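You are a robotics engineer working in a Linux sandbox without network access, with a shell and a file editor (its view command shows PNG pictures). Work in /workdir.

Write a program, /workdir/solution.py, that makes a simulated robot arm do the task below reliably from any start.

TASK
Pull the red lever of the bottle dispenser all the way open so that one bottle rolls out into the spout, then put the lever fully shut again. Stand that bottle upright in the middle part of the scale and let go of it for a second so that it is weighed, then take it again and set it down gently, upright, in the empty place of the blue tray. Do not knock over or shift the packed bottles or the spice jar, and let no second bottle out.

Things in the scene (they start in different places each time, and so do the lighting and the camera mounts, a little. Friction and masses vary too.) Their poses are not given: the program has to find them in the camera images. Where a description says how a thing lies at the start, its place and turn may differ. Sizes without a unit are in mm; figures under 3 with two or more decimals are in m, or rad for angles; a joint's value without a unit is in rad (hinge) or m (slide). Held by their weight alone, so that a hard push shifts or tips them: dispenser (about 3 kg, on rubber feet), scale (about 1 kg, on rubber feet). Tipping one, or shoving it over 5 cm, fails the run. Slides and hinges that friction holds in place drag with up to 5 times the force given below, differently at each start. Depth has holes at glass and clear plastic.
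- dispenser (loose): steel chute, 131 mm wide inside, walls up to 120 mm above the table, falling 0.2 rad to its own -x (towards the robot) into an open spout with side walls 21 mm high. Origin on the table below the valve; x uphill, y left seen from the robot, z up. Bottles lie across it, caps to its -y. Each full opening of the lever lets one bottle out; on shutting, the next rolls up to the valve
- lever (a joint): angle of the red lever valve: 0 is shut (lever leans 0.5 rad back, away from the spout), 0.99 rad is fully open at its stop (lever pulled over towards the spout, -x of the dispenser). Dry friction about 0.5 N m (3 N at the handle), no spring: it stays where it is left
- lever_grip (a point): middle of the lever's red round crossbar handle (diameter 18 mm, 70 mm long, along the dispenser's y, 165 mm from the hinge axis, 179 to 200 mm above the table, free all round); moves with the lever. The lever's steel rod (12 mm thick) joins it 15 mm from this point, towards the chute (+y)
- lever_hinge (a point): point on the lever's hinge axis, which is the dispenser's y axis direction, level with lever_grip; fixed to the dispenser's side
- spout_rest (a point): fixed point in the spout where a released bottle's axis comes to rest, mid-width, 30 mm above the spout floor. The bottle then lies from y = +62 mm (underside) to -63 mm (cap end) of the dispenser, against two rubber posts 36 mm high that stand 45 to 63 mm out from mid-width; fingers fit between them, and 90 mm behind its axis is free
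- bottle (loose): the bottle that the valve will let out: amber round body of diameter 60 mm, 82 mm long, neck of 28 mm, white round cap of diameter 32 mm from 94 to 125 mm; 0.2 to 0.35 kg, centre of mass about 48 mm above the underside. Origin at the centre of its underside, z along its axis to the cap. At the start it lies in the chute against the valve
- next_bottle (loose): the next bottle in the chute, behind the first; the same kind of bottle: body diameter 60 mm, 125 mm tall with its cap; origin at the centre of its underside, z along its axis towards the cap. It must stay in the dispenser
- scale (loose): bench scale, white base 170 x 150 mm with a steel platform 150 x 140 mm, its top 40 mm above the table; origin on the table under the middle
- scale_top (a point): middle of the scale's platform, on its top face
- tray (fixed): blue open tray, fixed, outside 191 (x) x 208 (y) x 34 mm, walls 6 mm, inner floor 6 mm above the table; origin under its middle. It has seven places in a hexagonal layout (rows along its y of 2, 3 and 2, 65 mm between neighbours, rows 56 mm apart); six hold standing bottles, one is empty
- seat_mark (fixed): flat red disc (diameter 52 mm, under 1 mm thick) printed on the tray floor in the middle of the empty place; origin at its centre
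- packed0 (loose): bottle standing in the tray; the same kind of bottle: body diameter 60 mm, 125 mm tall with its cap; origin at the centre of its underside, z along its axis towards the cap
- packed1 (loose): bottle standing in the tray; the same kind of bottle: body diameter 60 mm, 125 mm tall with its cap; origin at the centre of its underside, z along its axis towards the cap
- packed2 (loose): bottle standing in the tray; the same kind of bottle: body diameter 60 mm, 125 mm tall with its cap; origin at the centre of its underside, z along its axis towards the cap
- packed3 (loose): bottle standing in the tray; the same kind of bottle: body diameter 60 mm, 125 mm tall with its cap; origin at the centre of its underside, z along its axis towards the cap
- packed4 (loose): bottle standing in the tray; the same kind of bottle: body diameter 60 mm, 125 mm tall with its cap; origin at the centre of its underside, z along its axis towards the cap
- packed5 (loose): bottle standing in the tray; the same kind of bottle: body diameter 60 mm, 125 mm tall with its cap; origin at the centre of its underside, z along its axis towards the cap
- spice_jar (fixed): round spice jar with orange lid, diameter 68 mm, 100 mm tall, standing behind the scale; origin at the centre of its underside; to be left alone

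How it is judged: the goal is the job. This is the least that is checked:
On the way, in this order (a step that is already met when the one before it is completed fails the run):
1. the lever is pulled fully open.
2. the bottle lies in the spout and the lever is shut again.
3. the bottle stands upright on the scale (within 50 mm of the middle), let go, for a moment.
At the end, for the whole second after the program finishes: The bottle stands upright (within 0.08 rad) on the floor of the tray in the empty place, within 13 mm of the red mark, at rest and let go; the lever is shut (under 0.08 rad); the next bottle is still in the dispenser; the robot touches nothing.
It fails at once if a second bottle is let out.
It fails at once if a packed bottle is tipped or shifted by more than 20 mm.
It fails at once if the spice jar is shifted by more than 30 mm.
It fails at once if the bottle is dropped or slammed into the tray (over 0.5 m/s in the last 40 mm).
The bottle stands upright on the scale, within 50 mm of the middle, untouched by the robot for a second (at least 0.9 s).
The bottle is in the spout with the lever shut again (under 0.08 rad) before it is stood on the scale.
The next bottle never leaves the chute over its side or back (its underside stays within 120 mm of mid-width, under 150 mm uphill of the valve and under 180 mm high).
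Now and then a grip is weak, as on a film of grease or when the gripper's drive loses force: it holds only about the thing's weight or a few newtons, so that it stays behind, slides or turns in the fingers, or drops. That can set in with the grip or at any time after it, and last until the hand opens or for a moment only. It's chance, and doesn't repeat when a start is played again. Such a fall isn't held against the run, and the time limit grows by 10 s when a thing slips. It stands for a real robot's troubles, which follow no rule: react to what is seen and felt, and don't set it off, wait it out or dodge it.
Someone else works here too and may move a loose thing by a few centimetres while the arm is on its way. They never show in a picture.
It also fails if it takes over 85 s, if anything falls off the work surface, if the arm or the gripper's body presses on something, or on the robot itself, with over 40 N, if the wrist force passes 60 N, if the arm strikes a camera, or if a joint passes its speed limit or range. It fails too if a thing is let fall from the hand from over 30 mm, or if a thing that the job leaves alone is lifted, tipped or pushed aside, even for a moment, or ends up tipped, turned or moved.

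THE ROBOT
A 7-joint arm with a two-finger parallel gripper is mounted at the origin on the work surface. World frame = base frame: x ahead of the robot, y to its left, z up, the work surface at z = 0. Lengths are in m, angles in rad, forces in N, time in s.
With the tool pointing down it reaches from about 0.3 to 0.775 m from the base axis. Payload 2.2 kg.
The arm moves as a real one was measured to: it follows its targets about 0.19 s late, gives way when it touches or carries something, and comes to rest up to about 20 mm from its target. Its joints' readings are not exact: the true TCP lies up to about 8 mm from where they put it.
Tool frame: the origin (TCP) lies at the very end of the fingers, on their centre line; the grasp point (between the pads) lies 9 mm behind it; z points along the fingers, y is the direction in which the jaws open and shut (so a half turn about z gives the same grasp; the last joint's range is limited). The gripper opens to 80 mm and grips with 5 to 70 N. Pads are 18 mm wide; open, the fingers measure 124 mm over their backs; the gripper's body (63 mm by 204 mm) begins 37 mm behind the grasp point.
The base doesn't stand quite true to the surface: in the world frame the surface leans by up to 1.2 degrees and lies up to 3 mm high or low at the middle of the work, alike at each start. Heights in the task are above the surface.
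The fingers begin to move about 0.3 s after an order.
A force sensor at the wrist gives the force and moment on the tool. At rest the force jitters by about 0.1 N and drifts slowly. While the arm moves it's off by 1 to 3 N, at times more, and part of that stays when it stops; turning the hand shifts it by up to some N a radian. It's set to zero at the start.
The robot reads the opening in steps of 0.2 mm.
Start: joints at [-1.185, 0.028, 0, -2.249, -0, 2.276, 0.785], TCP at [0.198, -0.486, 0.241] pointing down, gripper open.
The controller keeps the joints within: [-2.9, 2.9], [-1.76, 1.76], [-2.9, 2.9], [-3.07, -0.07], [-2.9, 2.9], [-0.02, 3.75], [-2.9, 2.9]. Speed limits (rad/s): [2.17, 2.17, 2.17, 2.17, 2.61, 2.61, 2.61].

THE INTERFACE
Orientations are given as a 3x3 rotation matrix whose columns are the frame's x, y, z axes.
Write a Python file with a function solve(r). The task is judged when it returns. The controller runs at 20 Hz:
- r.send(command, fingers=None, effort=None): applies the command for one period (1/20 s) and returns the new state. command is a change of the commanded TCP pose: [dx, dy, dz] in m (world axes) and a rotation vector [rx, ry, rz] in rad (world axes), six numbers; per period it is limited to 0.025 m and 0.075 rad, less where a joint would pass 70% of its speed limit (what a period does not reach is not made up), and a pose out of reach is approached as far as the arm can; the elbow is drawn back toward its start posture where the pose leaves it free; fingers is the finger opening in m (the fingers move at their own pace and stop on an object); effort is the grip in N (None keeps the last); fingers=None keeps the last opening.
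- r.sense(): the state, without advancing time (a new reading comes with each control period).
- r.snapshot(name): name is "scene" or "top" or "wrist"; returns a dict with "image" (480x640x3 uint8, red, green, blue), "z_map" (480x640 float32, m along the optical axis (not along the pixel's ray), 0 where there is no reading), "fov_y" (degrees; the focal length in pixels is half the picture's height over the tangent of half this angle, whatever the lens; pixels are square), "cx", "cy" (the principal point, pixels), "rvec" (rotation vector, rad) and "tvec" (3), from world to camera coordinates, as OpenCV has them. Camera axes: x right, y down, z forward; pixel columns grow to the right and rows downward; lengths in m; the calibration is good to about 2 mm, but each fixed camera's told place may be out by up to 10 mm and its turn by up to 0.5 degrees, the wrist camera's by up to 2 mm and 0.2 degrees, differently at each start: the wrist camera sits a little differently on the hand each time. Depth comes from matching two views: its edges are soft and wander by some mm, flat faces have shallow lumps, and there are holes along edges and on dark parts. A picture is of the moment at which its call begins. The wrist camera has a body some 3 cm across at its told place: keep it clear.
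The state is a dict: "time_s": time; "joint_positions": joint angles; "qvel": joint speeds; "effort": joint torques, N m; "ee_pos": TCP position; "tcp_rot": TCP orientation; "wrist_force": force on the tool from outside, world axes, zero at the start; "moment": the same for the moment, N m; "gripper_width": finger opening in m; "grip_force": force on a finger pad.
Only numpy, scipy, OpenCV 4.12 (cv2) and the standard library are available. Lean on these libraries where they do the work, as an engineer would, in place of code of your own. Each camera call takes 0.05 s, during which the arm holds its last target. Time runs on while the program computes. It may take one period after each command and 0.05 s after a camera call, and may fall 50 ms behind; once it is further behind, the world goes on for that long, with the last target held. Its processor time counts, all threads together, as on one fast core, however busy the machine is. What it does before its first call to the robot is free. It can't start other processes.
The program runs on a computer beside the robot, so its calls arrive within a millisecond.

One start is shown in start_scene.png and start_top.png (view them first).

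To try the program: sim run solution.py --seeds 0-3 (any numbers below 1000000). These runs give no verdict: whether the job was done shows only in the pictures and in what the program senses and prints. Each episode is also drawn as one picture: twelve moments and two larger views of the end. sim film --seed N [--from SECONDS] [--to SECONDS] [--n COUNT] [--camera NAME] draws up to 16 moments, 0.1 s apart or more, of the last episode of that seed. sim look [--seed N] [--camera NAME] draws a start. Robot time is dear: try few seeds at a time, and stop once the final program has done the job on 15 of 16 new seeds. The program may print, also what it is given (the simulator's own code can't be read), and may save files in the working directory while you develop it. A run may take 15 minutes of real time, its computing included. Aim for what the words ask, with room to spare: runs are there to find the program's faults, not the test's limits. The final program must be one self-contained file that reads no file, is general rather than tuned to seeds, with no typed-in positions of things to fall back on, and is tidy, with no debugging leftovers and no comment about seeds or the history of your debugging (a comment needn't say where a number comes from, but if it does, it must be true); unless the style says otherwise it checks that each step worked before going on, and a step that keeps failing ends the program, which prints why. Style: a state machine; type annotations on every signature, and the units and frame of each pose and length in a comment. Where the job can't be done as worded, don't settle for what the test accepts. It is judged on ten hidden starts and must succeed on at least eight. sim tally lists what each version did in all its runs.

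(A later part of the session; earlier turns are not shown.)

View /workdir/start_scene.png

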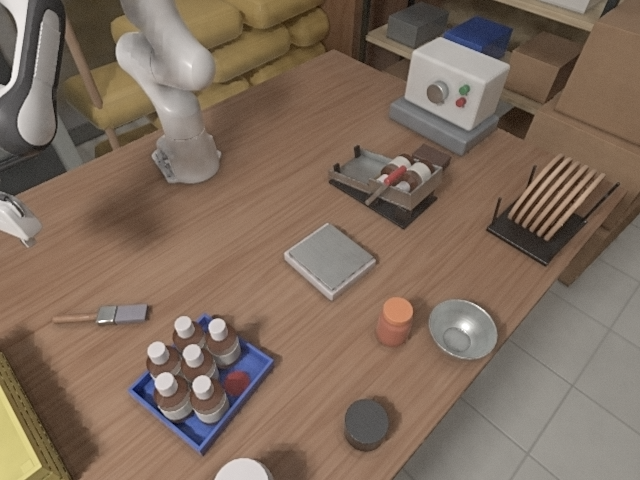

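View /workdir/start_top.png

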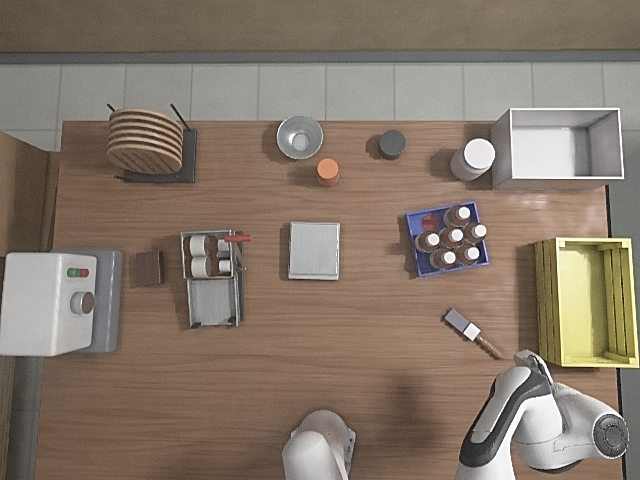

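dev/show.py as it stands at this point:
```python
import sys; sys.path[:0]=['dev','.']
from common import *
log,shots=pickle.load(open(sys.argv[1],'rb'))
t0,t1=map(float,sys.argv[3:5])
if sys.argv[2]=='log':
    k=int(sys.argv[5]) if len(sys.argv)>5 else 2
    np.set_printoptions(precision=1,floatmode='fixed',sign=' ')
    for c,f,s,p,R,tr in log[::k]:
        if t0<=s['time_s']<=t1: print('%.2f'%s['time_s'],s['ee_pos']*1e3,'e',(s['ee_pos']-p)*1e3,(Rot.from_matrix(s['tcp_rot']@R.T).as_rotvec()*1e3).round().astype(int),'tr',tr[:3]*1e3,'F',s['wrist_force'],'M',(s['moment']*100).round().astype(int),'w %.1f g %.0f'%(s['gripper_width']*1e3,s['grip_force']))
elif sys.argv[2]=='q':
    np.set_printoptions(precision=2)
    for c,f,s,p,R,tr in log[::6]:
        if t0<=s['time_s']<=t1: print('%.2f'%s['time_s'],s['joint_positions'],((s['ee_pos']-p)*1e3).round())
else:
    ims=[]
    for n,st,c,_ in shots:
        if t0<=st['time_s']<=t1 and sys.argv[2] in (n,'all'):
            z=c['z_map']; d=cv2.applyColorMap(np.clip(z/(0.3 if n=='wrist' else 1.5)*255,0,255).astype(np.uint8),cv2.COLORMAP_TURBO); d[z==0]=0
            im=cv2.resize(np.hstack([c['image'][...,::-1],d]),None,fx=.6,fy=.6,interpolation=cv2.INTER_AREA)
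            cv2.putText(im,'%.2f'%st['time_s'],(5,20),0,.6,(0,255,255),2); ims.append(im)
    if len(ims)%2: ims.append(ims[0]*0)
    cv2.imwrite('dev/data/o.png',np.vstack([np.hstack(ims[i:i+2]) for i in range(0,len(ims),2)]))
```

```bash
cd /workdir; python3 dev/show.py dev/data/run_143077.pkl log 16 51 3;  python3 dev/show.py dev/data/run_143077.pkl wrist 32 52
```

```bash
cd /workdir; python3 dev/show.py dev/data/run_143077.pkl q 15 35
```

View /workdir/dev/data/o.png

```text
16.10 [ 630.4  156.6  230.5] e [ 6.6 -2.0  2.2] [ -8 -10  -2] tr [-3.0  2.0  8.3] F [-0.3 -2.2 -0.1] M [-10   8   2] w 80.0 g 0
16.25 [ 628.9  159.0  230.2] e [25.1 -8.0  0.3] [-39   1  -4] tr [-3.2  2.0  8.0] F [ 0.3 -3.1  0.1] M [-13  -1   1] w 80.0 g 0
16.40 [ 617.0  168.0  229.0] e [ 50.2 -14.6  -3.9] [-81  29  -6] tr [-3.2  2.0  8.0] F [-1.2 -3.7  0.4] M [-23  -5   2] w 80.0 g 0
16.55 [ 590.6  186.8  230.6] e [ 74.3 -17.0  -6.4] [-110   49   -4] tr [-3.2  2.0  8.0] F [-0.4 -2.5 -0.7] M [-31 -11   0] w 80.0 g 0
16.70 [ 547.7  212.4  236.2] e [ 82.0 -12.5  -1.5] [-108   59    3] tr [-3.2  2.0  8.0] F [-1.1 -1.1 -0.5] M [-41  -3   1] w 80.0 g 0
16.85 [ 495.1  237.2  241.7] e [64.1 -2.0 23.0] [-74  58  13] tr [-3.2  2.0  8.0] F [ 0.1 -2.7  1.4] M [-45   8   4] w 80.0 g 0
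17.00 [ 447.5  252.6  233.1] e [ 32.9   7.2  46.9] [-30  45  19] tr [-3.2  2.0  8.0] F [-2.1 -1.8  0.9] M [-52  17   7] w 80.0 g 0
17.15 [ 416.9  254.7  205.5] e [  3.5   9.4  49.8] [  7  32  19] tr [-3.2  2.0  8.0] F [-2.5 -0.6  1.0] M [-68  20   9] w 80.0 g 0
17.30 [ 404.9  249.3  175.9] e [-8.6  4.4 32.4] [ 13  28  17] tr [-3.2  2.0  8.0] F [-3.0 -2.0 -1.2] M [-77  16   6] w 80.0 g 0
17.45 [ 403.6  245.1  155.2] e [-9.9  0.1 11.7] [  7  32  15] tr [ 0.1  1.0  1.5] F [-1.1 -2.3 -1.9] M [-76  12   5] w 80.0 g 0
17.60 [ 405.3  242.7  145.3] e [-8.2 -2.3  1.7] [  1  27   9] tr [ 3.6  1.3 -1.2] F [-0.9 -2.0 -1.7] M [-74  11   3] w 80.0 g 0
17.80 [ 409.6  243.7  142.5] e [-2.9 -1.7  3.3] [-1 13  3] tr [ 5.9  2.1 -1.3] F [-0.5 -1.9 -0.1] M [-72  11   2] w 80.0 g 0
17.95 [ 411.0  245.1  141.1] e [ 2.7 -2.4 19.3] [-2  4 -3] tr [ 6.7  2.3 -1.0] F [-0.6 -1.0  0.7] M [-67  10   3] w 80.0 g 0
18.10 [ 408.7  245.9  131.4] e [ 4.0 -3.3 24.3] [ 5 -4 -6] tr [ 6.7  2.3 -1.0] F [-1.4 -2.5  0.0] M [-70  12   1] w 80.0 g 0
18.25 [ 404.2  246.6  114.8] e [ 0.1 -2.9 10.3] [ 7 -2 -1] tr [ 6.6  3.0 -4.6] F [-2.2 -3.1 -1.4] M [-74  16   4] w 80.0 g 0
18.40 [ 402.9  247.8  102.7] e [-1.2 -1.6 -1.8] [ 1  5  2] tr [ 7.0  3.9 -6.2] F [-0.7 -1.8 -0.7] M [-73  14   3] w 80.0 g 0
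18.55 [ 404.4  249.5   98.4] e [ 0.3  0.1 -6.1] [-1  7  2] tr [ 7.2  4.3 -4.9] F [-0.9 -1.9 -0.4] M [-71  13   4] w 80.0 g 0
18.70 [ 405.9  250.7   98.9] e [ 1.9  1.2 -5.6] [ 0  4  2] tr [ 6.9  4.1 -2.7] F [-0.4 -2.2 -0.6] M [-71  12   2] w 80.0 g 0
18.85 [ 406.8  251.1   99.5] e [ 2.7  1.7 -5.0] [ 0  2  2] tr [ 6.1  3.6 -0.8] F [-0.8 -2.0 -0.4] M [-71  12   2] w 80.0 g 0
19.00 [ 406.9  251.1   99.5] e [ 2.8  1.6 -4.9] [ 0  1  2] tr [ 5.1  3.0  1.0] F [-0.9 -2.5 -0.5] M [-73  13   4] w 80.0 g 0
19.15 [ 407.0  251.1   99.6] e [ 2.9  1.6 -4.9] [ 0  1  2] tr [ 4.1  2.4  2.8] F [-0.5 -2.2 -0.6] M [-72  13   3] w 80.0 g 0
19.35 [ 407.4  251.3  100.6] e [ 3.3  1.8 -1.5] [ 0 -1  2] tr [ 3.0  1.8  4.4] F [-0.7 -2.3 -0.9] M [-72  12   4] w 80.0 g 0
19.50 [ 407.6  251.4  101.1] e [ 3.5  2.1  8.6] [ 1 -2  0] tr [ 1.8  1.1  5.7] F [-0.7 -2.1 -0.5] M [-74  14   2] w 80.0 g 0
19.65 [ 406.7  252.1  100.5] e [  2.5   3.0  20.0] [ 8 -5 -6] tr [ 0.6  0.3  5.1] F [-0.5 -1.7  0.0] M [-69  12   2] w 80.0 g 0
19.80 [ 403.5  251.3   93.6] e [-0.7  2.3 25.1] [10 -9 -6] tr [-0.0 -0.7  1.3] F [-1.1 -1.5 -0.1] M [-69  13   0] w 80.0 g 0
19.95 [ 397.8  248.2   79.5] e [-6.5 -0.6 23.0] [ 2 -7 -3] tr [ 0.9 -1.1 -3.3] F [-1.2 -3.3  0.0] M [-72  17   3] w 80.0 g 0
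20.10 [ 395.4  246.5   63.4] e [-8.9 -2.2 16.5] [-4 -3  1] tr [ 3.6 -0.6 -6.7] F [-0.4 -3.3 -0.8] M [-72  16   5] w 80.0 g 0
20.25 [ 397.7  246.4   48.6] e [-6.6 -2.3  4.2] [-5  1  4] tr [ 6.7  0.2 -8.7] F [-1.1 -2.3 -0.9] M [-71  13   1] w 80.0 g 0
20.40 [ 402.2  247.0   38.9] e [-2.1 -1.6 -5.6] [-5  6  3] tr [ 8.5  1.0 -8.5] F [-0.8 -2.1 -0.7] M [-76  12   3] w 80.0 g 0
20.55 [ 406.0  248.4   35.9] e [ 1.7 -0.3 -8.5] [-3  6  1] tr [ 8.8  1.5 -6.0] F [-0.7 -2.3 -0.9] M [-73  10   2] w 80.0 g 0
20.70 [ 407.8  249.8   36.9] e [ 3.5  1.2 -7.6] [-1  3  1] tr [ 7.9  1.4 -3.0] F [-0.3 -2.0 -0.9] M [-71  10   2] w 80.0 g 0
20.85 [ 408.0  250.6   37.2] e [ 3.7  2.0 -7.3] [-1  1  3] tr [ 6.6  0.8 -0.3] F [-0.8 -2.3 -0.2] M [-73  12   1] w 80.0 g 0
21.00 [ 407.9  250.9   37.3] e [ 3.6  2.2 -7.1] [-1  1  3] tr [ 5.3  0.1  2.3] F [-1.0 -2.2 -0.5] M [-71  13   3] w 80.0 g 0
21.15 [ 408.6  251.2   38.5] e [ 4.3  2.5 -5.9] [ 0 -2  3] tr [ 3.9 -0.8  4.7] F [-0.4 -1.9 -0.5] M [-73  13   3] w 80.0 g 0
21.30 [ 409.9  251.6   40.8] e [ 5.6  3.0 -3.7] [ 1 -6  3] tr [ 2.2 -1.7  6.6] F [-0.7 -1.4 -0.7] M [-71  11   2] w 80.0 g 0
21.45 [ 409.9  251.4   42.7] e [ 5.6  2.7 -1.7] [ 2 -9  3] tr [ 0.1 -2.8  7.7] F [-0.5 -2.1 -0.4] M [-72  15   1] w 80.0 g 0
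21.65 [ 407.9  249.8   44.2] e [ 3.6  1.2 -0.2] [ 0 -9  4] tr [ 0.1 -2.8  7.7] F [-0.7 -1.6 -0.5] M [-73  13   3] w 80.0 g 0
21.80 [ 407.3  249.3   44.8] e [ 3.0  0.7  0.3] [ 0 -9  4] tr [ 0.1 -2.8  7.7] F [-0.5 -2.0 -0.5] M [-72  14   2] w 80.0 g 0
21.95 [ 407.2  249.2   44.8] e [ 2.9  0.6  0.4] [ 0 -9  4] tr [ 0.1 -2.8  7.7] F [-0.7 -2.0 -0.6] M [-70  13   3] w 69.1 g 0
22.10 [ 406.6  248.9   44.6] e [ 2.3  0.3  0.2] [-1 -9  4] tr [ 0.1 -2.8  7.7] F [-0.8 -1.9 -0.8] M [-78  15   3] w 59.4 g 55
22.30 [ 406.6  248.9   44.6] e [ 2.3  0.2 -3.4] [-1 -9  4] tr [-0.4 -2.9  7.6] F [-0.8 -1.8 -0.8] M [-73  15   5] w 59.4 g 55
22.45 [ 406.3  248.6   44.9] e [  2.1  -0.4 -17.5] [-1 -8  4] tr [-1.3 -3.0  7.7] F [-0.7 -1.8 -3.4] M [-100   15    3] w 59.4 g 55
22.60 [ 406.8  248.4   50.7] e [  2.7  -0.9 -29.8] [-8 -6  2] tr [-1.3 -3.0  7.7] F [-2.0 -1.9 -3.3] M [-103   19    5] w 59.4 g 55
22.75 [ 409.9  249.0   66.3] e [  5.9  -0.5 -26.2] [-16 -14  -3] tr [-1.3 -3.0  7.7] F [-1.0 -1.8 -2.5] M [-98  14   2] w 59.4 g 55
22.95 [ 410.3  249.4   88.4] e [ 6.4 -0.2 -7.4] [-10 -21  -6] tr [-3.6 -2.9 11.7] F [-1.4 -1.3 -2.4] M [-91  16   1] w 59.4 g 55
23.10 [ 407.1  248.5   96.9] e [  3.3  -1.4 -12.6] [ -6 -18  -5] tr [-5.6 -2.8 12.4] F [-1.4 -1.6 -2.8] M [-98  19   3] w 59.4 g 55
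23.25 [ 405.1  248.1  105.2] e [  1.5  -2.3 -33.1] [-8 -7  0] tr [-5.6 -2.8 12.4] F [-1.2 -2.3 -3.7] M [-107   22    6] w 59.4 g 55
23.40 [ 407.5  249.9  125.6] e [  4.1  -1.3 -54.9] [-10   2   3] tr [-5.6 -2.8 12.4] F [-1.0 -2.3 -4.0] M [-108   15    4] w 59.4 g 55
23.55 [ 410.8  254.0  163.6] e [  5.7   5.0 -57.3] [ 7  8  1] tr [-5.6 -2.8 12.4] F [ 0.7 -1.4 -4.2] M [-103    9   -1] w 59.4 g 55
23.70 [ 410.9  255.4  210.0] e [ -3.1  18.1 -36.9] [62 13 -9] tr [-5.6 -2.8 12.4] F [-2.9 -1.0 -1.9] M [-80  10   1] w 59.4 g 55
23.85 [ 410.2  244.0  245.2] e [-20.2  28.8 -12.8] [126  19 -22] tr [-5.6 -2.8 12.4] F [-0.5 -0.5 -0.8] M [-75  19   6] w 59.4 g 55
24.00 [ 417.8  220.3  262.9] e [-34.5  34.9   3.9] [177  27 -32] tr [-5.6 -2.8 12.4] F [-2.1 -2.2 -1.4] M [-60  25   5] w 59.4 g 55
24.15 [ 434.5  188.7  267.6] e [-40.3  33.9   7.9] [194  36 -34] tr [-5.6 -2.8 12.4] F [-1.7 -1.6 -1.6] M [-44  25   2] w 59.4 g 55
24.30 [ 455.2  155.9  268.4] e [-42.1  31.6   8.0] [199  48 -36] tr [-5.6 -2.8 12.4] F [ 0.3 -2.2 -2.7] M [-18  29   1] w 59.4 g 55
24.45 [ 477.7  125.4  267.9] e [-41.8  31.2   6.8] [198  62 -37] tr [-5.6 -2.8 12.4] F [-2.0 -3.3 -1.3] M [ 13  38   0] w 59.4 g 55
24.60 [ 500.0   96.5  267.2] e [-41.1  31.7   5.3] [192  75 -40] tr [-5.6 -2.8 12.4] F [-0.5 -2.5 -0.4] M [ 41  48   0] w 59.4 g 55
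24.75 [ 521.5   68.5  266.9] e [-40.7  32.3   4.3] [184  85 -46] tr [-5.6 -2.8 12.4] F [-1.6 -3.2 -2.6] M [67 60 -2] w 59.4 g 55
24.90 [ 542.1   41.2  267.1] e [-40.6  32.9   3.9] [173  93 -55] tr [-5.6 -2.8 12.4] F [-0.8 -1.0 -2.3] M [88 72 -1] w 59.4 g 55
25.05 [ 562.2   13.1  267.8] e [-40.6  32.0   3.9] [161  97 -67] tr [-5.6 -2.8 12.4] F [ 0.0 -2.0 -2.6] M [105  89  -2] w 59.4 g 55
25.20 [581.8 -14.9 268.5] e [-37.9  27.0  10.6] [135  89 -71] tr [-5.6 -2.8 12.4] F [ 0.6 -3.2 -0.2] M [114 100  -3] w 59.4 g 55
25.35 [598.6 -39.8 265.0] e [-31.4  16.3  28.2] [ 93  67 -56] tr [-5.6 -2.8 12.4] F [-2.2 -3.2 -0.2] M [113 106  -6] w 59.4 g 55
25.50 [609.4 -56.5 248.7] e [-24.5   5.2  46.4] [ 54  46 -30] tr [-5.6 -2.8 12.4] F [ 1.1 -2.9 -1.0] M [112 113  -5] w 59.4 g 55
25.65 [613.7 -64.2 217.9] e [-20.4  -1.9  45.4] [ 31  36 -11] tr [-5.6 -2.8 12.4] F [-0.4 -2.6 -1.7] M [120 124  -7] w 59.4 g 55
25.80 [614.7 -65.7 183.7] e [-19.6  -3.1  26.0] [ 28  41 -10] tr [-5.6 -2.8 12.4] F [-1.4 -2.6 -3.0] M [131 133  -6] w 59.4 g 55
25.95 [616.8 -65.2 161.0] e [-17.5  -2.6   4.9] [ 27  44 -10] tr [ 1.3 -1.6  9.3] F [-0.3 -1.8 -2.1] M [134 139  -9] w 59.4 g 55
26.10 [623.1 -64.1 154.0] e [-11.1  -1.5  -2.1] [19 33 -7] tr [ 6.9 -0.8  8.9] F [-0.2 -2.4 -1.1] M [130 133  -6] w 59.4 g 55
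26.25 [630.4 -62.9 154.7] e [-3.9 -0.3 -1.4] [10 17 -3] tr [10.0 -0.4  9.7] F [-0.3 -2.3 -1.2] M [127 130  -4] w 59.4 g 55
26.55 [636.8 -61.9 156.9] e [ 2.6  0.7  1.6] [ 1  0  1] tr [10.6 -0.4  9.9] F [-0.2 -2.1 -1.8] M [127 133  -4] w 59.4 g 55
26.70 [637.0 -62.0 156.5] e [ 2.7  0.8  8.4] [ 1 -2  1] tr [ 9.6 -0.7  9.6] F [-0.4 -1.7 -1.3] M [125 130  -4] w 59.4 g 55
26.85 [636.1 -62.6 152.3] e [  1.7   0.4  16.2] [ 1 -3  1] tr [ 8.7 -0.9  8.9] F [-1.4 -1.9 -1.0] M [123 127  -4] w 59.4 g 55
27.00 [633.9 -63.2 141.8] e [-0.5 -0.0 16.5] [ 1 -2  0] tr [ 8.4 -0.9  7.0] F [-1.3 -2.5 -0.7] M [125 129  -6] w 59.4 g 55
27.15 [632.4 -63.5 128.3] e [-2.1 -0.2  7.1] [ 1  1 -2] tr [ 8.8 -0.8  5.2] F [-0.3 -2.6 -1.6] M [129 136  -7] w 59.4 g 55
27.30 [632.9 -63.4 118.1] e [-1.7 -0.1 -1.0] [ 0  3 -3] tr [ 9.5 -0.7  4.8] F [ 0.0 -2.2 -2.8] M [133 136  -7] w 59.4 g 55
27.45 [634.7 -63.3 114.4] e [ 0.1  0.0 -1.7] [-3  1 -3] tr [ 9.9 -0.7  6.3] F [-0.3 -2.0 -1.3] M [130 132  -5] w 59.4 g 55
27.60 [636.0 -63.5 113.8] e [ 1.4 -0.1  0.7] [-5 -2 -3] tr [ 9.7 -0.7  7.8] F [-0.3 -2.0 -1.2] M [128 133  -6] w 59.4 g 55
27.75 [636.2 -63.7 113.4] e [ 1.6 -0.2  3.3] [-7 -5 -3] tr [ 9.1 -0.6  8.3] F [-0.5 -2.0 -1.2] M [128 132  -6] w 59.4 g 55
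27.90 [635.8 -63.8 111.9] e [ 1.1 -0.3  4.8] [-8 -6 -3] tr [ 8.5 -0.5  8.0] F [-0.2 -2.4 -1.4] M [128 129  -7] w 59.4 g 55
28.05 [634.9 -63.9 109.2] e [ 0.3 -0.3  5.1] [-8 -6 -3] tr [ 8.2 -0.4  7.2] F [-0.4 -2.0 -0.8] M [129 132  -6] w 59.4 g 55
28.20 [634.4 -64.0 106.2] e [-0.2 -0.4  5.1] [-8 -7 -4] tr [ 8.2 -0.2  6.5] F [-1.6 -2.7  3.3] M [ 54  65 -29] w 59.4 g 55
28.35 [635.6 -64.4 106.3] e [ 1.0 -0.7  8.2] [-10 -11  -3] tr [ 8.1 -0.0  5.4] F [-0.9 -1.9  1.7] M [ 94  93 -10] w 59.4 g 55
28.50 [636.4 -64.5 106.1] e [ 1.7 -0.7 11.0] [-11 -15  -3] tr [ 7.7  0.3  3.2] F [-1.4 -2.3  3.8] M [ 66  69 -14] w 59.4 g 55
28.65 [637.2 -64.8 106.5] e [ 0.9 -0.3  0.3] [-1 -4  0] tr [ 7.7  0.3  3.2] F [ 0.1 -2.2  0.1] M [113 113  -5] w 59.6 g 40
28.80 [637.4 -64.7 106.6] e [ 1.0 -0.2  0.5] [-4 -5  1] tr [ 7.7  0.3  3.2] F [-0.2 -2.0  0.1] M [112 113  -5] w 59.6 g 40
28.95 [637.9 -64.6 107.5] e [ 1.6 -0.2  1.3] [-7 -7  2] tr [ 7.7  0.3  3.2] F [-0.2 -1.6  1.2] M [94 98 -4] w 70.5 g 0
29.10 [638.5 -64.7 108.4] e [ 2.1 -0.2  2.3] [-10  -9   3] tr [ 7.7  0.3  3.2] F [-0.3 -1.8  1.3] M [ 92 101  -4] w 79.5 g 0
29.30 [638.8 -64.6 109.1] e [ 5.7 -3.5 -2.5] [-12 -10   3] tr [ 6.8  0.3  2.2] F [-0.4 -2.1  1.0] M [ 95 101  -6] w 80.0 g 0
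29.45 [639.1 -62.6 109.5] e [ 13.7  -9.3 -14.8] [-13 -11   7] tr [ 6.2  0.4  1.6] F [-0.6 -2.2  1.1] M [ 94 102  -9] w 80.0 g 0
29.60 [639.5 -55.8 113.2] e [ 19.9  -8.4 -20.7] [-10 -16  13] tr [ 6.2  0.4  1.6] F [-0.8 -1.5 -0.2] M [ 95 104  -5] w 80.0 g 0
29.80 [634.5 -45.5 124.5] e [ 16.0   0.8 -12.5] [  5 -26  13] tr [ 0.8  0.8  5.7] F [-0.6 -0.9  1.1] M [ 93 100  -4] w 80.0 g 0
29.95 [629.2 -43.0 132.4] e [ 10.8   3.0 -17.7] [ 10 -26  10] tr [-4.2 -0.1  8.4] F [-0.3 -1.2  0.1] M [ 95 103  -4] w 80.0 g 0
30.10 [625.1 -44.7 143.7] e [  6.9   0.8 -34.4] [  4 -19   3] tr [-4.2 -0.1  8.4] F [-1.5 -2.7  1.2] M [100 107  -7] w 80.0 g 0
30.25 [625.4 -45.8 167.5] e [  7.5  -1.1 -50.5] [ -5 -18  -4] tr [-4.2 -0.1  8.4] F [-0.5 -1.5 -1.1] M [101 109  -9] w 80.0 g 0
30.40 [627.7 -45.1 205.4] e [ 10.0  -0.9 -42.5] [-12 -20  -9] tr [-4.2 -0.1  8.4] F [ 0.8 -2.1  0.6] M [ 94 100  -4] w 80.0 g 0
30.55 [627.3 -43.7 244.3] e [  9.8   0.2 -18.5] [-11 -24  -8] tr [-4.2 -0.1  8.4] F [-0.2 -3.0  2.1] M [88 90 -3] w 80.0 g 0
30.70 [623.5 -43.1 267.9] e [ 5.8  0.9  3.6] [ -7 -33   6] tr [-7.3 -0.3  8.6] F [-1.0 -1.4  2.3] M [85 90 -3] w 80.0 g 0
30.85 [617.5 -44.2 272.5] e [-0.6  0.5  8.4] [ -5 -56  42] tr [-8.0 -0.4  7.9] F [-0.6 -1.2  1.5] M [91 93 -5] w 80.0 g 0
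31.00 [611.6 -45.6 267.2] e [-7.4  0.2  3.5] [ -7 -89  79] tr [-8.0 -0.4  7.9] F [-1.1 -1.8  1.1] M [99 93 -7] w 73.7 g 0
31.15 [605.9 -46.2 265.5] e [-14.2   1.3   2.3] [ -27 -130   96] tr [-8.0 -0.4  7.9] F [-1.1 -1.9  0.5] M [102  84  -6] w 61.5 g 0
31.30 [603.6 -46.1 269.2] e [-17.7   3.1   6.6] [ -72 -155   76] tr [-8.0 -0.4  7.9] F [-0.4 -0.5  0.6] M [101  64  -4] w 60.0 g 0
31.45 [603.9 -46.4 270.7] e [-18.7   4.5   8.7] [-120 -156   43] tr [-8.0 -0.4  7.9] F [-1.1 -1.8  1.9] M [ 98  47   0] w 60.0 g 0
31.60 [605.5 -48.4 269.6] e [-18.3   4.3   8.2] [-165 -137    3] tr [-8.0 -0.4  7.9] F [-0.4 -2.6  1.3] M [87 30 -2] w 60.0 g 0
31.75 [607.9 -51.2 267.8] e [-17.2   3.4   7.0] [-201  -99  -37] tr [-8.0 -0.4  7.9] F [-0.1 -0.7  1.4] M [68 15 -1] w 60.0 g 0
31.90 [610.5 -54.0 266.3] e [-15.7   2.2   6.1] [-204  -52  -62] tr [-8.0 -0.4  7.9] F [-0.2 -2.0 -0.1] M [ 44   5   0] w 60.0 g 0
32.05 [612.7 -58.2 265.8] e [-14.2  -1.0   6.0] [-152  -16  -57] tr [-8.0 -0.4  7.9] F [ 0.4 -1.7  1.2] M [ 19   3   5] w 60.0 g 0
32.20 [614.1 -62.6 265.6] e [-13.2  -5.0   5.9] [-82  -1 -39] tr [-8.0 -0.4  7.9] F [ 0.2 -3.0  0.1] M [-1  1  3] w 60.0 g 0
32.35 [614.9 -64.0 265.0] e [-12.4  -6.4   5.3] [-27   0 -20] tr [-5.0  1.1  6.6] F [-0.3 -3.2 -0.4] M [-12   1   2] w 60.0 g 0
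32.50 [616.7 -60.6 264.1] e [-10.5  -3.0   4.3] [ -8   0 -10] tr [-0.7  3.1  4.8] F [ 0.2 -1.5  0.6] M [-11   5   3] w 60.0 g 0
32.65 [620.4 -55.5 262.5] e [-6.9  2.1  2.7] [-1  0 -2] tr [ 2.7  3.5  3.4] F [ 0.3 -2.6  0.1] M [-9  2  4] w 60.0 g 0
32.85 [625.2 -53.8 259.8] e [-2.5  4.3  4.6] [ 3  1  3] tr [ 4.4  2.3  2.8] F [-0.2 -2.5 -0.0] M [-10   0   3] w 60.0 g 0
33.00 [626.6 -55.4 256.5] e [-2.7  4.8 19.1] [ 6  4  2] tr [ 4.8  1.4  2.9] F [-0.3 -2.5  0.9] M [-10   0   2] w 60.0 g 0
33.15 [625.3 -57.9 245.6] e [-6.1  4.8 30.4] [ 10  20   1] tr [ 4.8  1.4  2.9] F [ 1.3 -1.7  0.2] M [-10   3   2] w 60.0 g 0
33.30 [627.7 -60.5 226.3] e [-5.4  4.3 29.1] [ 13  27   0] tr [ 4.8  1.4  2.9] F [ 0.7 -1.5  0.6] M [-11  -3   2] w 60.0 g 0
33.45 [630.8 -62.6 204.1] e [-2.8  2.8 11.8] [ 13  31   0] tr [ 5.5  0.9  0.5] F [-0.2 -1.3 -0.5] M [-13  -3   2] w 60.0 g 0
33.60 [633.4 -63.8 190.2] e [-0.2  1.5 -2.1] [11 28 -1] tr [ 6.1  0.2 -1.0] F [ 0.8 -2.5 -1.0] M [-13  -2   1] w 60.0 g 0
33.75 [635.9 -64.4 187.5] e [ 2.4  0.9 -4.8] [10 19 -1] tr [ 5.9 -0.3  0.4] F [ 0.3 -2.6 -0.7] M [-11  -2   3] w 60.0 g 0
33.90 [638.2 -64.6 188.4] e [ 4.6  0.7 -3.9] [ 9  9 -1] tr [ 4.7 -0.6  2.0] F [ 0.4 -2.6  0.2] M [-10   0   1] w 60.0 g 0
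34.05 [639.4 -64.8 188.9] e [ 5.9  0.5 -3.4] [ 9  3 -1] tr [ 2.9 -0.8  3.3] F [ 0.1 -2.4  0.2] M [-9  1  2] w 60.0 g 0
34.20 [639.9 -64.9 189.3] e [ 6.4  0.4 -3.1] [ 8  0 -1] tr [ 0.7 -1.0  4.5] F [ 0.2 -2.3 -0.1] M [-10   1   2] w 60.0 g 0
34.35 [639.1 -65.1 189.9] e [ 5.6  0.2 -2.4] [ 7 -1  0] tr [-1.6 -1.2  5.6] F [ 0.5 -2.3  0.1] M [-10   0   3] w 60.0 g 0
34.55 [636.5 -65.4 191.5] e [ 3.0 -0.1 -0.1] [ 4 -1  3] tr [-3.3 -1.2  6.3] F [-0.3 -2.1  0.4] M [-11   3   2] w 60.0 g 0
34.70 [634.8 -65.5 192.0] e [ 1.3 -0.2  7.7] [ 3 -1  4] tr [-4.1 -1.2  6.4] F [ 0.1 -2.3  0.5] M [-10   2   2] w 60.0 g 0
34.85 [633.0 -65.5 188.6] e [-0.6 -0.4 16.2] [ 2 -2  5] tr [-4.4 -1.1  5.9] F [ 0.3 -1.4  0.4] M [-9 -1  1] w 60.0 g 0
35.00 [629.5 -65.3 180.9] e [-4.1 -0.4 20.6] [ 1 -4  6] tr [-3.8 -1.0  3.7] F [-0.2 -2.9 -0.3] M [-8  4  3] w 60.0 g 0
35.15 [627.4 -65.1 169.4] e [-6.1 -0.4 20.3] [ 0 -4  7] tr [-2.0 -1.0  0.4] F [ 0.6 -3.7  0.4] M [-11   3   1] w 60.0 g 0
35.30 [627.6 -64.9 154.7] e [-6.0 -0.3 10.7] [ 0 -2  8] tr [ 0.2 -0.9 -2.5] F [-1.4 -2.6  1.7] M [-11   1   3] w 60.0 g 0
35.45 [627.7 -64.7 142.0] e [-5.9 -0.1 -1.9] [ 0  1  9] tr [ 2.3 -0.8 -3.7] F [-0.4 -2.9 -0.2] M [-9  3  2] w 60.0 g 0
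35.60 [627.5 -64.6 136.9] e [-6.1  0.1 -7.1] [ 0  4  9] tr [ 4.4 -0.8 -2.2] F [-0.1 -2.4 -0.3] M [-11   3   1] w 60.0 g 0
35.75 [629.4 -64.6 138.5] e [-4.2  0.0 -5.5] [-1  0 10] tr [ 6.5 -0.9  0.3] F [-0.0 -2.0 -0.3] M [-8  1  2] w 60.0 g 0
35.90 [632.4 -64.9 141.4] e [-1.1 -0.2 -2.6] [-1 -7 10] tr [ 7.6 -0.8  1.9] F [ 0.1 -2.5  0.5] M [-7  2  0] w 60.0 g 0
36.05 [634.6 -65.0 143.4] e [ 1.0 -0.3 -0.5] [ -2 -12   7] tr [ 7.7 -0.7  2.6] F [ 0.3 -2.3  0.5] M [-9  4  2] w 60.0 g 0
36.20 [635.5 -64.9 144.3] e [ 1.9 -0.3  0.3] [ -2 -14   5] tr [ 7.3 -0.6  2.6] F [-0.0 -2.6  0.2] M [-8  3  2] w 60.0 g 0
36.35 [635.6 -64.8 144.4] e [ 2.0 -0.2  0.5] [ -2 -15   3] tr [ 6.6 -0.5  2.5] F [-0.1 -2.6  0.1] M [-8  3  1] w 60.0 g 0
36.50 [635.6 -64.7 144.4] e [ 2.0 -0.1  0.4] [ -2 -15   1] tr [ 5.8 -0.5  2.3] F [ 0.2 -2.2  0.2] M [-8  4  2] w 60.0 g 0
36.70 [635.1 -64.6 143.9] e [ 1.6  0.1 -0.0] [ -2 -13   1] tr [ 5.6 -0.5  2.3] F [-0.0 -2.3  0.2] M [-8  3  1] w 60.0 g 0
36.85 [635.0 -64.5 143.8] e [ 1.4  0.2 -0.2] [ -1 -12   0] tr [ 5.6 -0.5  2.3] F [-0.1 -2.3  0.2] M [-9  3  2] w 60.0 g 0
37.00 [635.0 -64.4 143.8] e [ 1.4  0.2 -0.2] [ -1 -12   0] tr [ 5.6 -0.5  2.3] F [ 0.2 -2.2  0.3] M [-6  3  3] w 53.9 g 0
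37.15 [635.0 -64.4 143.8] e [ 1.4  0.3 -0.2] [ -1 -12   0] tr [ 5.6 -0.5  2.3] F [-0.0 -2.4  0.2] M [-10   4   2] w 39.3 g 0
37.30 [635.0 -64.4 143.8] e [ 1.4  0.3 -0.2] [ -1 -11   0] tr [ 5.6 -0.5  2.3] F [-0.0 -2.5  0.1] M [-7  3  1] w 31.1 g 55
37.50 [635.0 -64.3 143.7] e [ 1.4  0.2 -4.4] [ -1 -11   0] tr [ 5.2 -0.5  2.3] F [ 0.1 -2.6  0.0] M [-5  3  1] w 31.1 g 55
37.65 [634.4 -64.2 144.1] e [  0.9  -0.2 -20.7] [ 0 -6  0] tr [ 4.9 -0.6  2.4] F [-0.4 -2.7 -2.6] M [-9  3  3] w 31.1 g 55
37.80 [635.7 -64.0 149.2] e [  2.4  -0.9 -44.7] [ 0  3  0] tr [ 4.9 -0.6  2.4] F [-0.4 -2.2 -3.7] M [-10   1   3] w 31.1 g 55
37.95 [639.1 -63.7 168.9] e [  6.1  -0.6 -61.5] [ 2  8  0] tr [ 4.9 -0.6  2.4] F [ 1.4 -3.0 -2.6] M [-10  -3   1] w 31.1 g 55
38.10 [641.3 -63.4 204.8] e [  8.8  10.5 -51.9] [ 3  9 -2] tr [ 4.9 -0.6  2.4] F [ 0.8 -2.5 -0.5] M [-6 -6  2] w 31.1 g 55
38.25 [640.6 -68.6 241.1] e [  9.0  28.8 -29.7] [  4   3 -11] tr [ 4.9 -0.6  2.4] F [-1.5 -2.0 -0.5] M [ 4  0  3] w 31.1 g 55
38.40 [638.2 -86.6 262.9] e [  7.7  46.3 -11.1] [  3  -2 -25] tr [ 4.9 -0.6  2.4] F [-0.4 -1.9 -0.4] M [ 8  1  2] w 31.1 g 55
38.55 [ 634.6 -120.5  269.1] e [ 5.3 49.8 -6.0] [ -1  -3 -28] tr [ 4.9 -0.6  2.4] F [-1.2 -2.0 -1.4] M [-3  1  3] w 31.1 g 55
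38.70 [ 629.0 -161.6  270.3] e [ 0.9 46.2 -5.9] [ -8   0 -29] tr [ 4.9 -0.6  2.4] F [ 1.2 -2.7 -3.3] M [-10   3   2] w 31.1 g 55
38.85 [ 625.3 -201.0  271.0] e [-1.7 44.2 -6.3] [-14   3 -29] tr [ 4.9 -0.6  2.4] F [-0.0 -2.7 -2.1] M [-9  1  3] w 31.1 g 55
39.00 [ 623.1 -237.7  271.9] e [-2.7 42.1 -6.4] [-17   5 -28] tr [ 4.9 -0.6  2.4] F [ 0.4 -2.1 -2.0] M [-5  0  3] w 31.1 g 55
39.15 [ 621.6 -272.1  272.9] e [-3.5 30.3 -6.1] [-17   7 -28] tr [ 4.9 -0.6  2.4] F [-0.2 -2.1 -2.9] M [-14   0   2] w 31.1 g 55
39.30 [ 620.9 -298.7  272.9] e [-3.9 13.9 -6.4] [-16   7 -30] tr [ 5.4 -1.2  3.1] F [-0.2 -3.3 -2.4] M [-19   1   1] w 31.1 g 55
39.45 [ 621.9 -312.9  272.6] e [-2.8  0.3 -6.7] [-15   8 -27] tr [ 6.8 -2.1  5.4] F [-1.0 -3.3 -2.0] M [-17   1   1] w 31.1 g 55
39.60 [ 624.7 -316.3  273.9] e [-0.0 -3.1 -5.4] [-13   8 -19] tr [ 7.5 -1.5  7.6] F [ 0.1 -2.3 -2.5] M [-12   0   3] w 31.1 g 55
39.75 [ 627.5 -314.6  276.6] e [ 2.7 -1.5 -2.8] [-10   6  -9] tr [ 7.2 -0.5  9.3] F [ 0.2 -2.8 -2.6] M [-8  0  1] w 31.1 g 55
39.90 [ 628.9 -313.1  278.5] e [ 4.2  0.1 -0.9] [-6  3 -2] tr [ 6.0 -0.2 10.0] F [ 0.6 -2.1 -2.3] M [-6  1  4] w 31.1 g 55
40.05 [ 628.9 -313.4  278.6] e [ 4.2 -0.2 -0.7] [-3  2  1] tr [ 4.5 -0.3 10.3] F [-0.2 -1.8 -2.6] M [-9  2  1] w 31.1 g 55
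40.20 [ 628.4 -314.4  278.5] e [ 3.6 -1.3 -0.8] [-1  1  2] tr [ 3.0 -0.1 10.5] F [ 0.2 -2.2 -2.3] M [-10   3   1] w 31.1 g 55
40.35 [ 628.0 -315.1  278.4] e [ 3.3 -2.0 -0.9] [ 1  0  1] tr [  1.8   0.5  10.8] F [ 0.2 -2.5 -2.6] M [-10   0   2] w 31.1 g 55
40.55 [ 628.1 -315.1  278.3] e [ 2.8 -1.6  2.6] [ 3 -2  1] tr [  0.6   1.2  11.2] F [ 0.3 -2.4 -2.4] M [-11   2   3] w 31.1 g 55
40.70 [ 628.2 -314.6  278.2] e [ 1.7 -0.4 10.7] [ 6 -4  2] tr [-0.6  1.8 11.3] F [ 0.3 -2.7 -2.1] M [-12   3   2] w 31.1 g 55
40.85 [ 627.0 -313.5  275.1] e [-0.9  1.5 16.5] [11 -1  2] tr [-1.4  2.0  9.7] F [-0.2 -2.4 -1.8] M [-11   2  -1] w 31.1 g 55
41.00 [ 624.7 -312.2  266.7] e [-4.4  3.5 16.0] [ 19   9   2] tr [-1.1  1.5  6.8] F [-0.4 -2.5 -2.4] M [-12   1   1] w 31.1 g 55
41.15 [ 624.6 -312.2  255.8] e [-4.9  3.8  8.1] [ 22  15   2] tr [ 0.3  0.3  4.1] F [-0.7 -2.1 -2.2] M [-12  -2   1] w 31.1 g 55
41.30 [ 626.6 -313.4  246.7] e [-2.8  2.7 -1.0] [ 20  12   3] tr [ 1.7 -0.9  3.0] F [ 0.7 -2.2 -3.2] M [-14   0   3] w 31.1 g 55
41.45 [ 628.6 -314.6  243.3] e [-0.9  1.4 -4.3] [ 15   7   3] tr [ 2.5 -1.7  3.9] F [ 0.6 -2.7 -3.2] M [-11  -2   4] w 31.1 g 55
41.60 [ 629.7 -315.7  243.7] e [ 0.2  0.4 -3.9] [ 10   2   5] tr [ 2.7 -2.1  5.4] F [ 0.2 -2.3 -2.6] M [-10  -1   2] w 31.1 g 55
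41.75 [ 630.3 -316.5  244.1] e [ 0.8 -0.4 -3.6] [ 5  0  7] tr [ 2.5 -2.1  6.8] F [ 0.1 -1.9 -2.6] M [-11   1   1] w 31.1 g 55
41.90 [ 630.5 -316.8  244.3] e [ 1.0 -0.8 -3.4] [ 2  0  9] tr [ 2.2 -1.9  8.1] F [ 0.1 -2.6 -2.3] M [-10  -1   2] w 31.1 g 55
42.05 [ 630.5 -316.9  244.3] e [ 1.0 -0.9 -3.4] [  1   0  10] tr [ 1.8 -1.6  9.3] F [ 0.2 -2.2 -2.5] M [-10   1   1] w 31.1 g 55
42.25 [ 630.5 -316.9  244.4] e [ 1.0 -0.9 -2.7] [  0   0  10] tr [ 1.5 -1.3 10.5] F [ 0.4 -2.4 -2.5] M [-8  1  3] w 31.1 g 55
42.40 [ 630.6 -317.0  244.8] e [ 1.1 -0.9  3.1] [  0   0  10] tr [ 1.1 -0.9 11.6] F [-0.0 -2.2 -2.3] M [-10   1   1] w 31.1 g 55
42.55 [ 630.7 -317.0  244.5] e [ 1.1 -0.8 11.8] [ 0 -1  7] tr [ 0.7 -0.6 11.9] F [-0.1 -2.4 -1.9] M [-9  0  2] w 31.1 g 55
42.70 [ 630.0 -316.6  240.3] e [ 0.3 -0.4 16.6] [-1 -3  4] tr [ 0.3 -0.3 10.2] F [ 0.6 -2.2 -1.9] M [-9  0  2] w 31.1 g 55
42.85 [ 628.3 -315.7  231.7] e [-1.4  0.6 16.0] [-1 -3  1] tr [ 0.4 -0.3  7.3] F [ 0.5 -1.8 -2.4] M [-7  1  4] w 31.1 g 55
43.00 [ 627.3 -315.1  220.7] e [-2.4  1.2  8.1] [-1 -1  0] tr [ 1.0 -0.6  4.7] F [ 0.4 -2.1 -2.1] M [-8  1  1] w 31.1 g 55
43.15 [ 627.4 -315.1  212.0] e [-2.3  1.2 -0.6] [ 0  2  0] tr [ 1.9 -1.0  3.6] F [ 0.5 -2.0 -3.0] M [-10  -2   1] w 31.1 g 55
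43.30 [ 627.7 -315.2  208.7] e [-2.1  1.1 -3.9] [ 1  2  0] tr [ 2.7 -1.4  4.3] F [ 0.2 -2.7 -2.4] M [-9 -2  0] w 31.1 g 55
43.45 [ 627.8 -315.3  208.7] e [-1.9  1.0 -4.0] [ 1  2  0] tr [ 3.4 -1.8  5.7] F [ 0.1 -2.0 -2.4] M [-10   1   2] w 31.1 g 55
43.60 [ 627.9 -315.4  208.7] e [-1.8  1.0 -3.9] [ 1  1  0] tr [ 4.1 -2.2  7.2] F [-0.1 -2.3 -2.5] M [-10  -1   3] w 31.1 g 55
43.75 [ 628.0 -315.4  208.8] e [-1.8  0.9 -3.9] [ 1  1  0] tr [ 4.7 -2.5  8.6] F [-0.3 -2.2 -2.6] M [-8  2  3] w 31.1 g 55
43.90 [ 628.5 -315.6  209.6] e [-1.2  0.7 -3.1] [ 0 -1  0] tr [ 5.3 -2.8  9.9] F [-0.1 -2.1 -2.4] M [-9  1  0] w 31.1 g 55
44.10 [ 629.7 -316.2  211.3] e [-0.0  0.1 -0.7] [-2 -4  0] tr [ 5.6 -3.0 10.8] F [ 0.2 -2.4 -2.2] M [-8  1  2] w 31.1 g 55
44.25 [ 630.1 -316.4  211.9] e [ 0.3 -0.0  5.3] [-2 -5  0] tr [ 5.6 -3.0 11.1] F [ 0.3 -2.3 -2.5] M [-9  0  2] w 31.1 g 55
44.40 [ 630.0 -316.4  211.5] e [  0.2   0.0  13.8] [-2 -5  0] tr [ 5.5 -3.0 10.7] F [-0.1 -2.2 -2.3] M [-9  1  3] w 31.1 g 55
44.55 [ 629.6 -316.3  206.5] e [-0.3  0.2 17.8] [ 0  0  0] tr [ 5.4 -3.0  8.3] F [ 0.1 -2.7 -2.2] M [-8  1  1] w 31.1 g 55
44.70 [ 630.5 -316.9  196.0] e [ 0.5 -0.4 16.4] [ 0  2 -1] tr [ 5.5 -3.0  5.2] F [ 0.4 -2.4 -2.7] M [-10  -1   3] w 31.1 g 55
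44.85 [ 631.6 -317.6  182.8] e [ 1.6 -1.0  9.2] [ 0  2 -1] tr [ 5.1 -2.8  3.0] F [-0.1 -1.5 -2.9] M [-11  -1   2] w 31.1 g 55
45.00 [ 631.9 -317.9  171.4] e [ 1.9 -1.3 -0.6] [ 0  3  0] tr [ 4.5 -2.4  2.5] F [ 0.6 -2.3 -2.8] M [-10  -1   4] w 31.1 g 55
45.15 [ 631.8 -317.8  166.5] e [ 1.9 -1.0 -0.1] [ 0  3  0] tr [ 3.8 -1.9  3.9] F [-0.4 -2.6 -2.7] M [-11   0   1] w 31.1 g 55
45.30 [ 631.6 -317.7  164.9] e [ 1.7 -0.6  7.3] [-1  1  0] tr [ 3.1 -1.5  5.5] F [-0.2 -2.2 -2.5] M [-9  1  2] w 31.1 g 55
45.45 [ 630.7 -317.4  160.4] e [ 0.8 -0.0 11.8] [-1 -1  0] tr [ 2.6 -1.2  5.5] F [-0.3 -2.9 -2.7] M [-8  0  3] w 31.1 g 55
45.60 [ 629.6 -317.2  152.0] e [-0.3  0.5 12.4] [-1 -1  0] tr [ 2.5 -1.2  4.3] F [ 0.0 -2.3 -2.7] M [-10   1   1] w 31.1 g 55
45.75 [ 628.9 -317.3  141.5] e [-1.0  0.7 10.9] [-1  0  0] tr [ 2.7 -1.3  3.2] F [-0.3 -1.6 -2.6] M [-9  1  2] w 31.1 g 55
45.90 [ 628.7 -317.6  130.7] e [-1.2  0.7  6.7] [-1  1  0] tr [ 3.1 -1.4  2.8] F [ 0.2 -3.2 -2.8] M [-6 -2  3] w 31.1 g 55
46.05 [ 628.6 -317.8  121.8] e [-1.3  0.6 -0.8] [ 0  1  0] tr [ 3.5 -1.6  3.0] F [ 0.3 -3.0 -3.3] M [-10   1   2] w 31.1 g 55
46.20 [ 628.4 -317.7  117.9] e [-1.5  0.6 -4.8] [ 0  2  0] tr [ 4.0 -1.8  4.1] F [ 0.1 -2.6 -2.9] M [-10   2   0] w 31.1 g 55
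46.35 [ 628.6 -317.7  117.8] e [-1.3  0.7 -2.8] [ 0  1  0] tr [ 4.5 -2.0  5.9] F [-0.1 -2.5 -2.4] M [-9  0  0] w 31.1 g 55
46.50 [ 628.7 -317.7  117.9] e [-1.1  0.7  0.3] [ 0  1  0] tr [ 5.0 -2.2  7.4] F [-0.3 -2.4 -2.7] M [-9  0  1] w 31.1 g 55
46.65 [ 628.8 -317.8  117.9] e [-1.1  0.8  3.3] [ 0  0  0] tr [ 5.4 -2.5  8.0] F [-0.0 -2.4 -2.2] M [-11   0   2] w 31.1 g 55
46.80 [ 628.8 -318.0  117.6] e [-1.0  0.7  5.9] [ 0  0  0] tr [ 5.8 -2.7  7.6] F [-0.2 -2.2 -2.2] M [-8  0  2] w 31.1 g 55
46.95 [ 628.8 -318.2  115.2] e [-1.0  0.6  6.6] [ 0 -1  0] tr [ 6.1 -2.9  6.4] F [ 0.0 -1.8 -2.8] M [-9  1  2] w 31.1 g 55
47.10 [ 629.0 -318.4  112.5] e [ 0.3 -0.2 -0.0] [-1 -1  0] tr [ 6.4 -3.1  5.5] F [-1.2 -1.7  2.3] M [-1 23  0] w 31.3 g 40
47.25 [ 629.2 -318.6  112.5] e [ 0.4 -0.4  0.0] [-1 -2  0] tr [ 6.4 -3.1  5.5] F [-0.5 -1.9  0.0] M [-3 10  2] w 31.3 g 40
47.40 [ 629.2 -318.6  112.5] e [ 0.4 -0.4  0.0] [-1 -2  0] tr [ 6.4 -3.1  5.5] F [-0.1 -2.0  0.1] M [-10   5   3] w 33.4 g 0
47.55 [ 629.5 -318.7  112.7] e [ 0.8 -0.5  0.2] [-2 -4  0] tr [ 6.4 -3.1  5.5] F [ 0.0 -2.1  0.1] M [-8  4  1] w 44.7 g 0
47.70 [ 629.6 -318.7  112.7] e [ 0.8 -0.6 -2.8] [-2 -4  0] tr [ 6.2 -2.9  5.5] F [-0.0 -2.3  0.0] M [-7  2  3] w 46.0 g 0
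47.85 [ 630.3 -319.0  113.6] e [  1.6  -1.3 -13.9] [-3 -6  0] tr [ 5.8 -2.7  5.5] F [ 0.4 -2.3 -0.3] M [-9  3  0] w 46.0 g 0
48.00 [ 633.2 -320.0  119.3] e [  4.4  -2.8 -23.2] [ -7 -15   1] tr [ 5.6 -2.6  5.7] F [-0.1 -1.8 -0.2] M [-9  2  1] w 46.0 g 0
48.15 [ 636.3 -320.9  132.2] e [  7.5  -4.1 -19.3] [-12 -28   1] tr [ 4.2 -1.9  8.1] F [ 0.5 -2.7 -0.6] M [-8  3  2] w 46.0 g 0
48.30 [ 635.8 -320.2  146.6] e [  6.9  -3.6 -12.2] [-11 -27   1] tr [ 1.4 -0.5 11.3] F [ 0.1 -2.5  0.5] M [-7  4  1] w 46.0 g 0
48.45 [ 633.3 -318.7  158.7] e [  4.4  -3.0 -26.2] [ -6 -18   0] tr [ 0.6 -0.1 11.9] F [ 0.4 -1.5 -1.3] M [-7  5  1] w 46.0 g 0
48.60 [ 632.3 -317.6  178.1] e [  3.2  -3.5 -52.8] [ -2 -11   0] tr [ 0.6 -0.1 11.9] F [-0.3 -4.2 -0.8] M [-8  5  1] w 46.0 g 0
48.75 [ 632.9 -316.6  216.9] e [  3.8  -4.3 -68.0] [ 2 -7  1] tr [ 0.6 -0.1 11.9] F [ 0.6 -3.7 -2.4] M [-10   1   2] w 46.0 g 0
48.90 [ 632.7 -314.6  273.3] e [  3.5  -3.5 -46.3] [ 3 -8  1] tr [ 0.6 -0.1 11.9] F [ 0.8 -3.2  0.2] M [-10  -1  -1] w 46.0 g 0
49.05 [ 630.3 -311.9  321.8] e [  1.0  -1.4 -12.5] [  2 -14   1] tr [ 0.6 -0.1 11.9] F [ 1.3 -4.6  2.0] M [-10   4   3] w 46.0 g 0
49.20 [ 628.9 -310.7  344.5] e [-0.4 -0.1  9.7] [  1 -18   1] tr [  0.5   0.1  10.0] F [-0.6 -1.3  1.7] M [-8  7  3] w 46.0 g 0
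49.35 [ 628.3 -310.7  345.0] e [-1.0 -0.2 10.2] [  1 -13   1] tr [ 0.7  0.1  6.0] F [-0.1 -1.6  0.5] M [-10   3   2] w 46.0 g 0
49.50 [ 628.2 -311.0  339.7] e [-1.1 -0.4  4.9] [ 2 -5  2] tr [ 1.0  0.2  2.9] F [ 0.0 -2.8  0.3] M [-10   5   2] w 46.0 g 0
49.65 [ 628.2 -311.0  334.6] e [-1.1 -0.4 -0.2] [ 4  2  1] tr [ 1.4  0.3  1.8] F [-0.1 -1.7  0.0] M [-10   0   1] w 46.0 g 0
```

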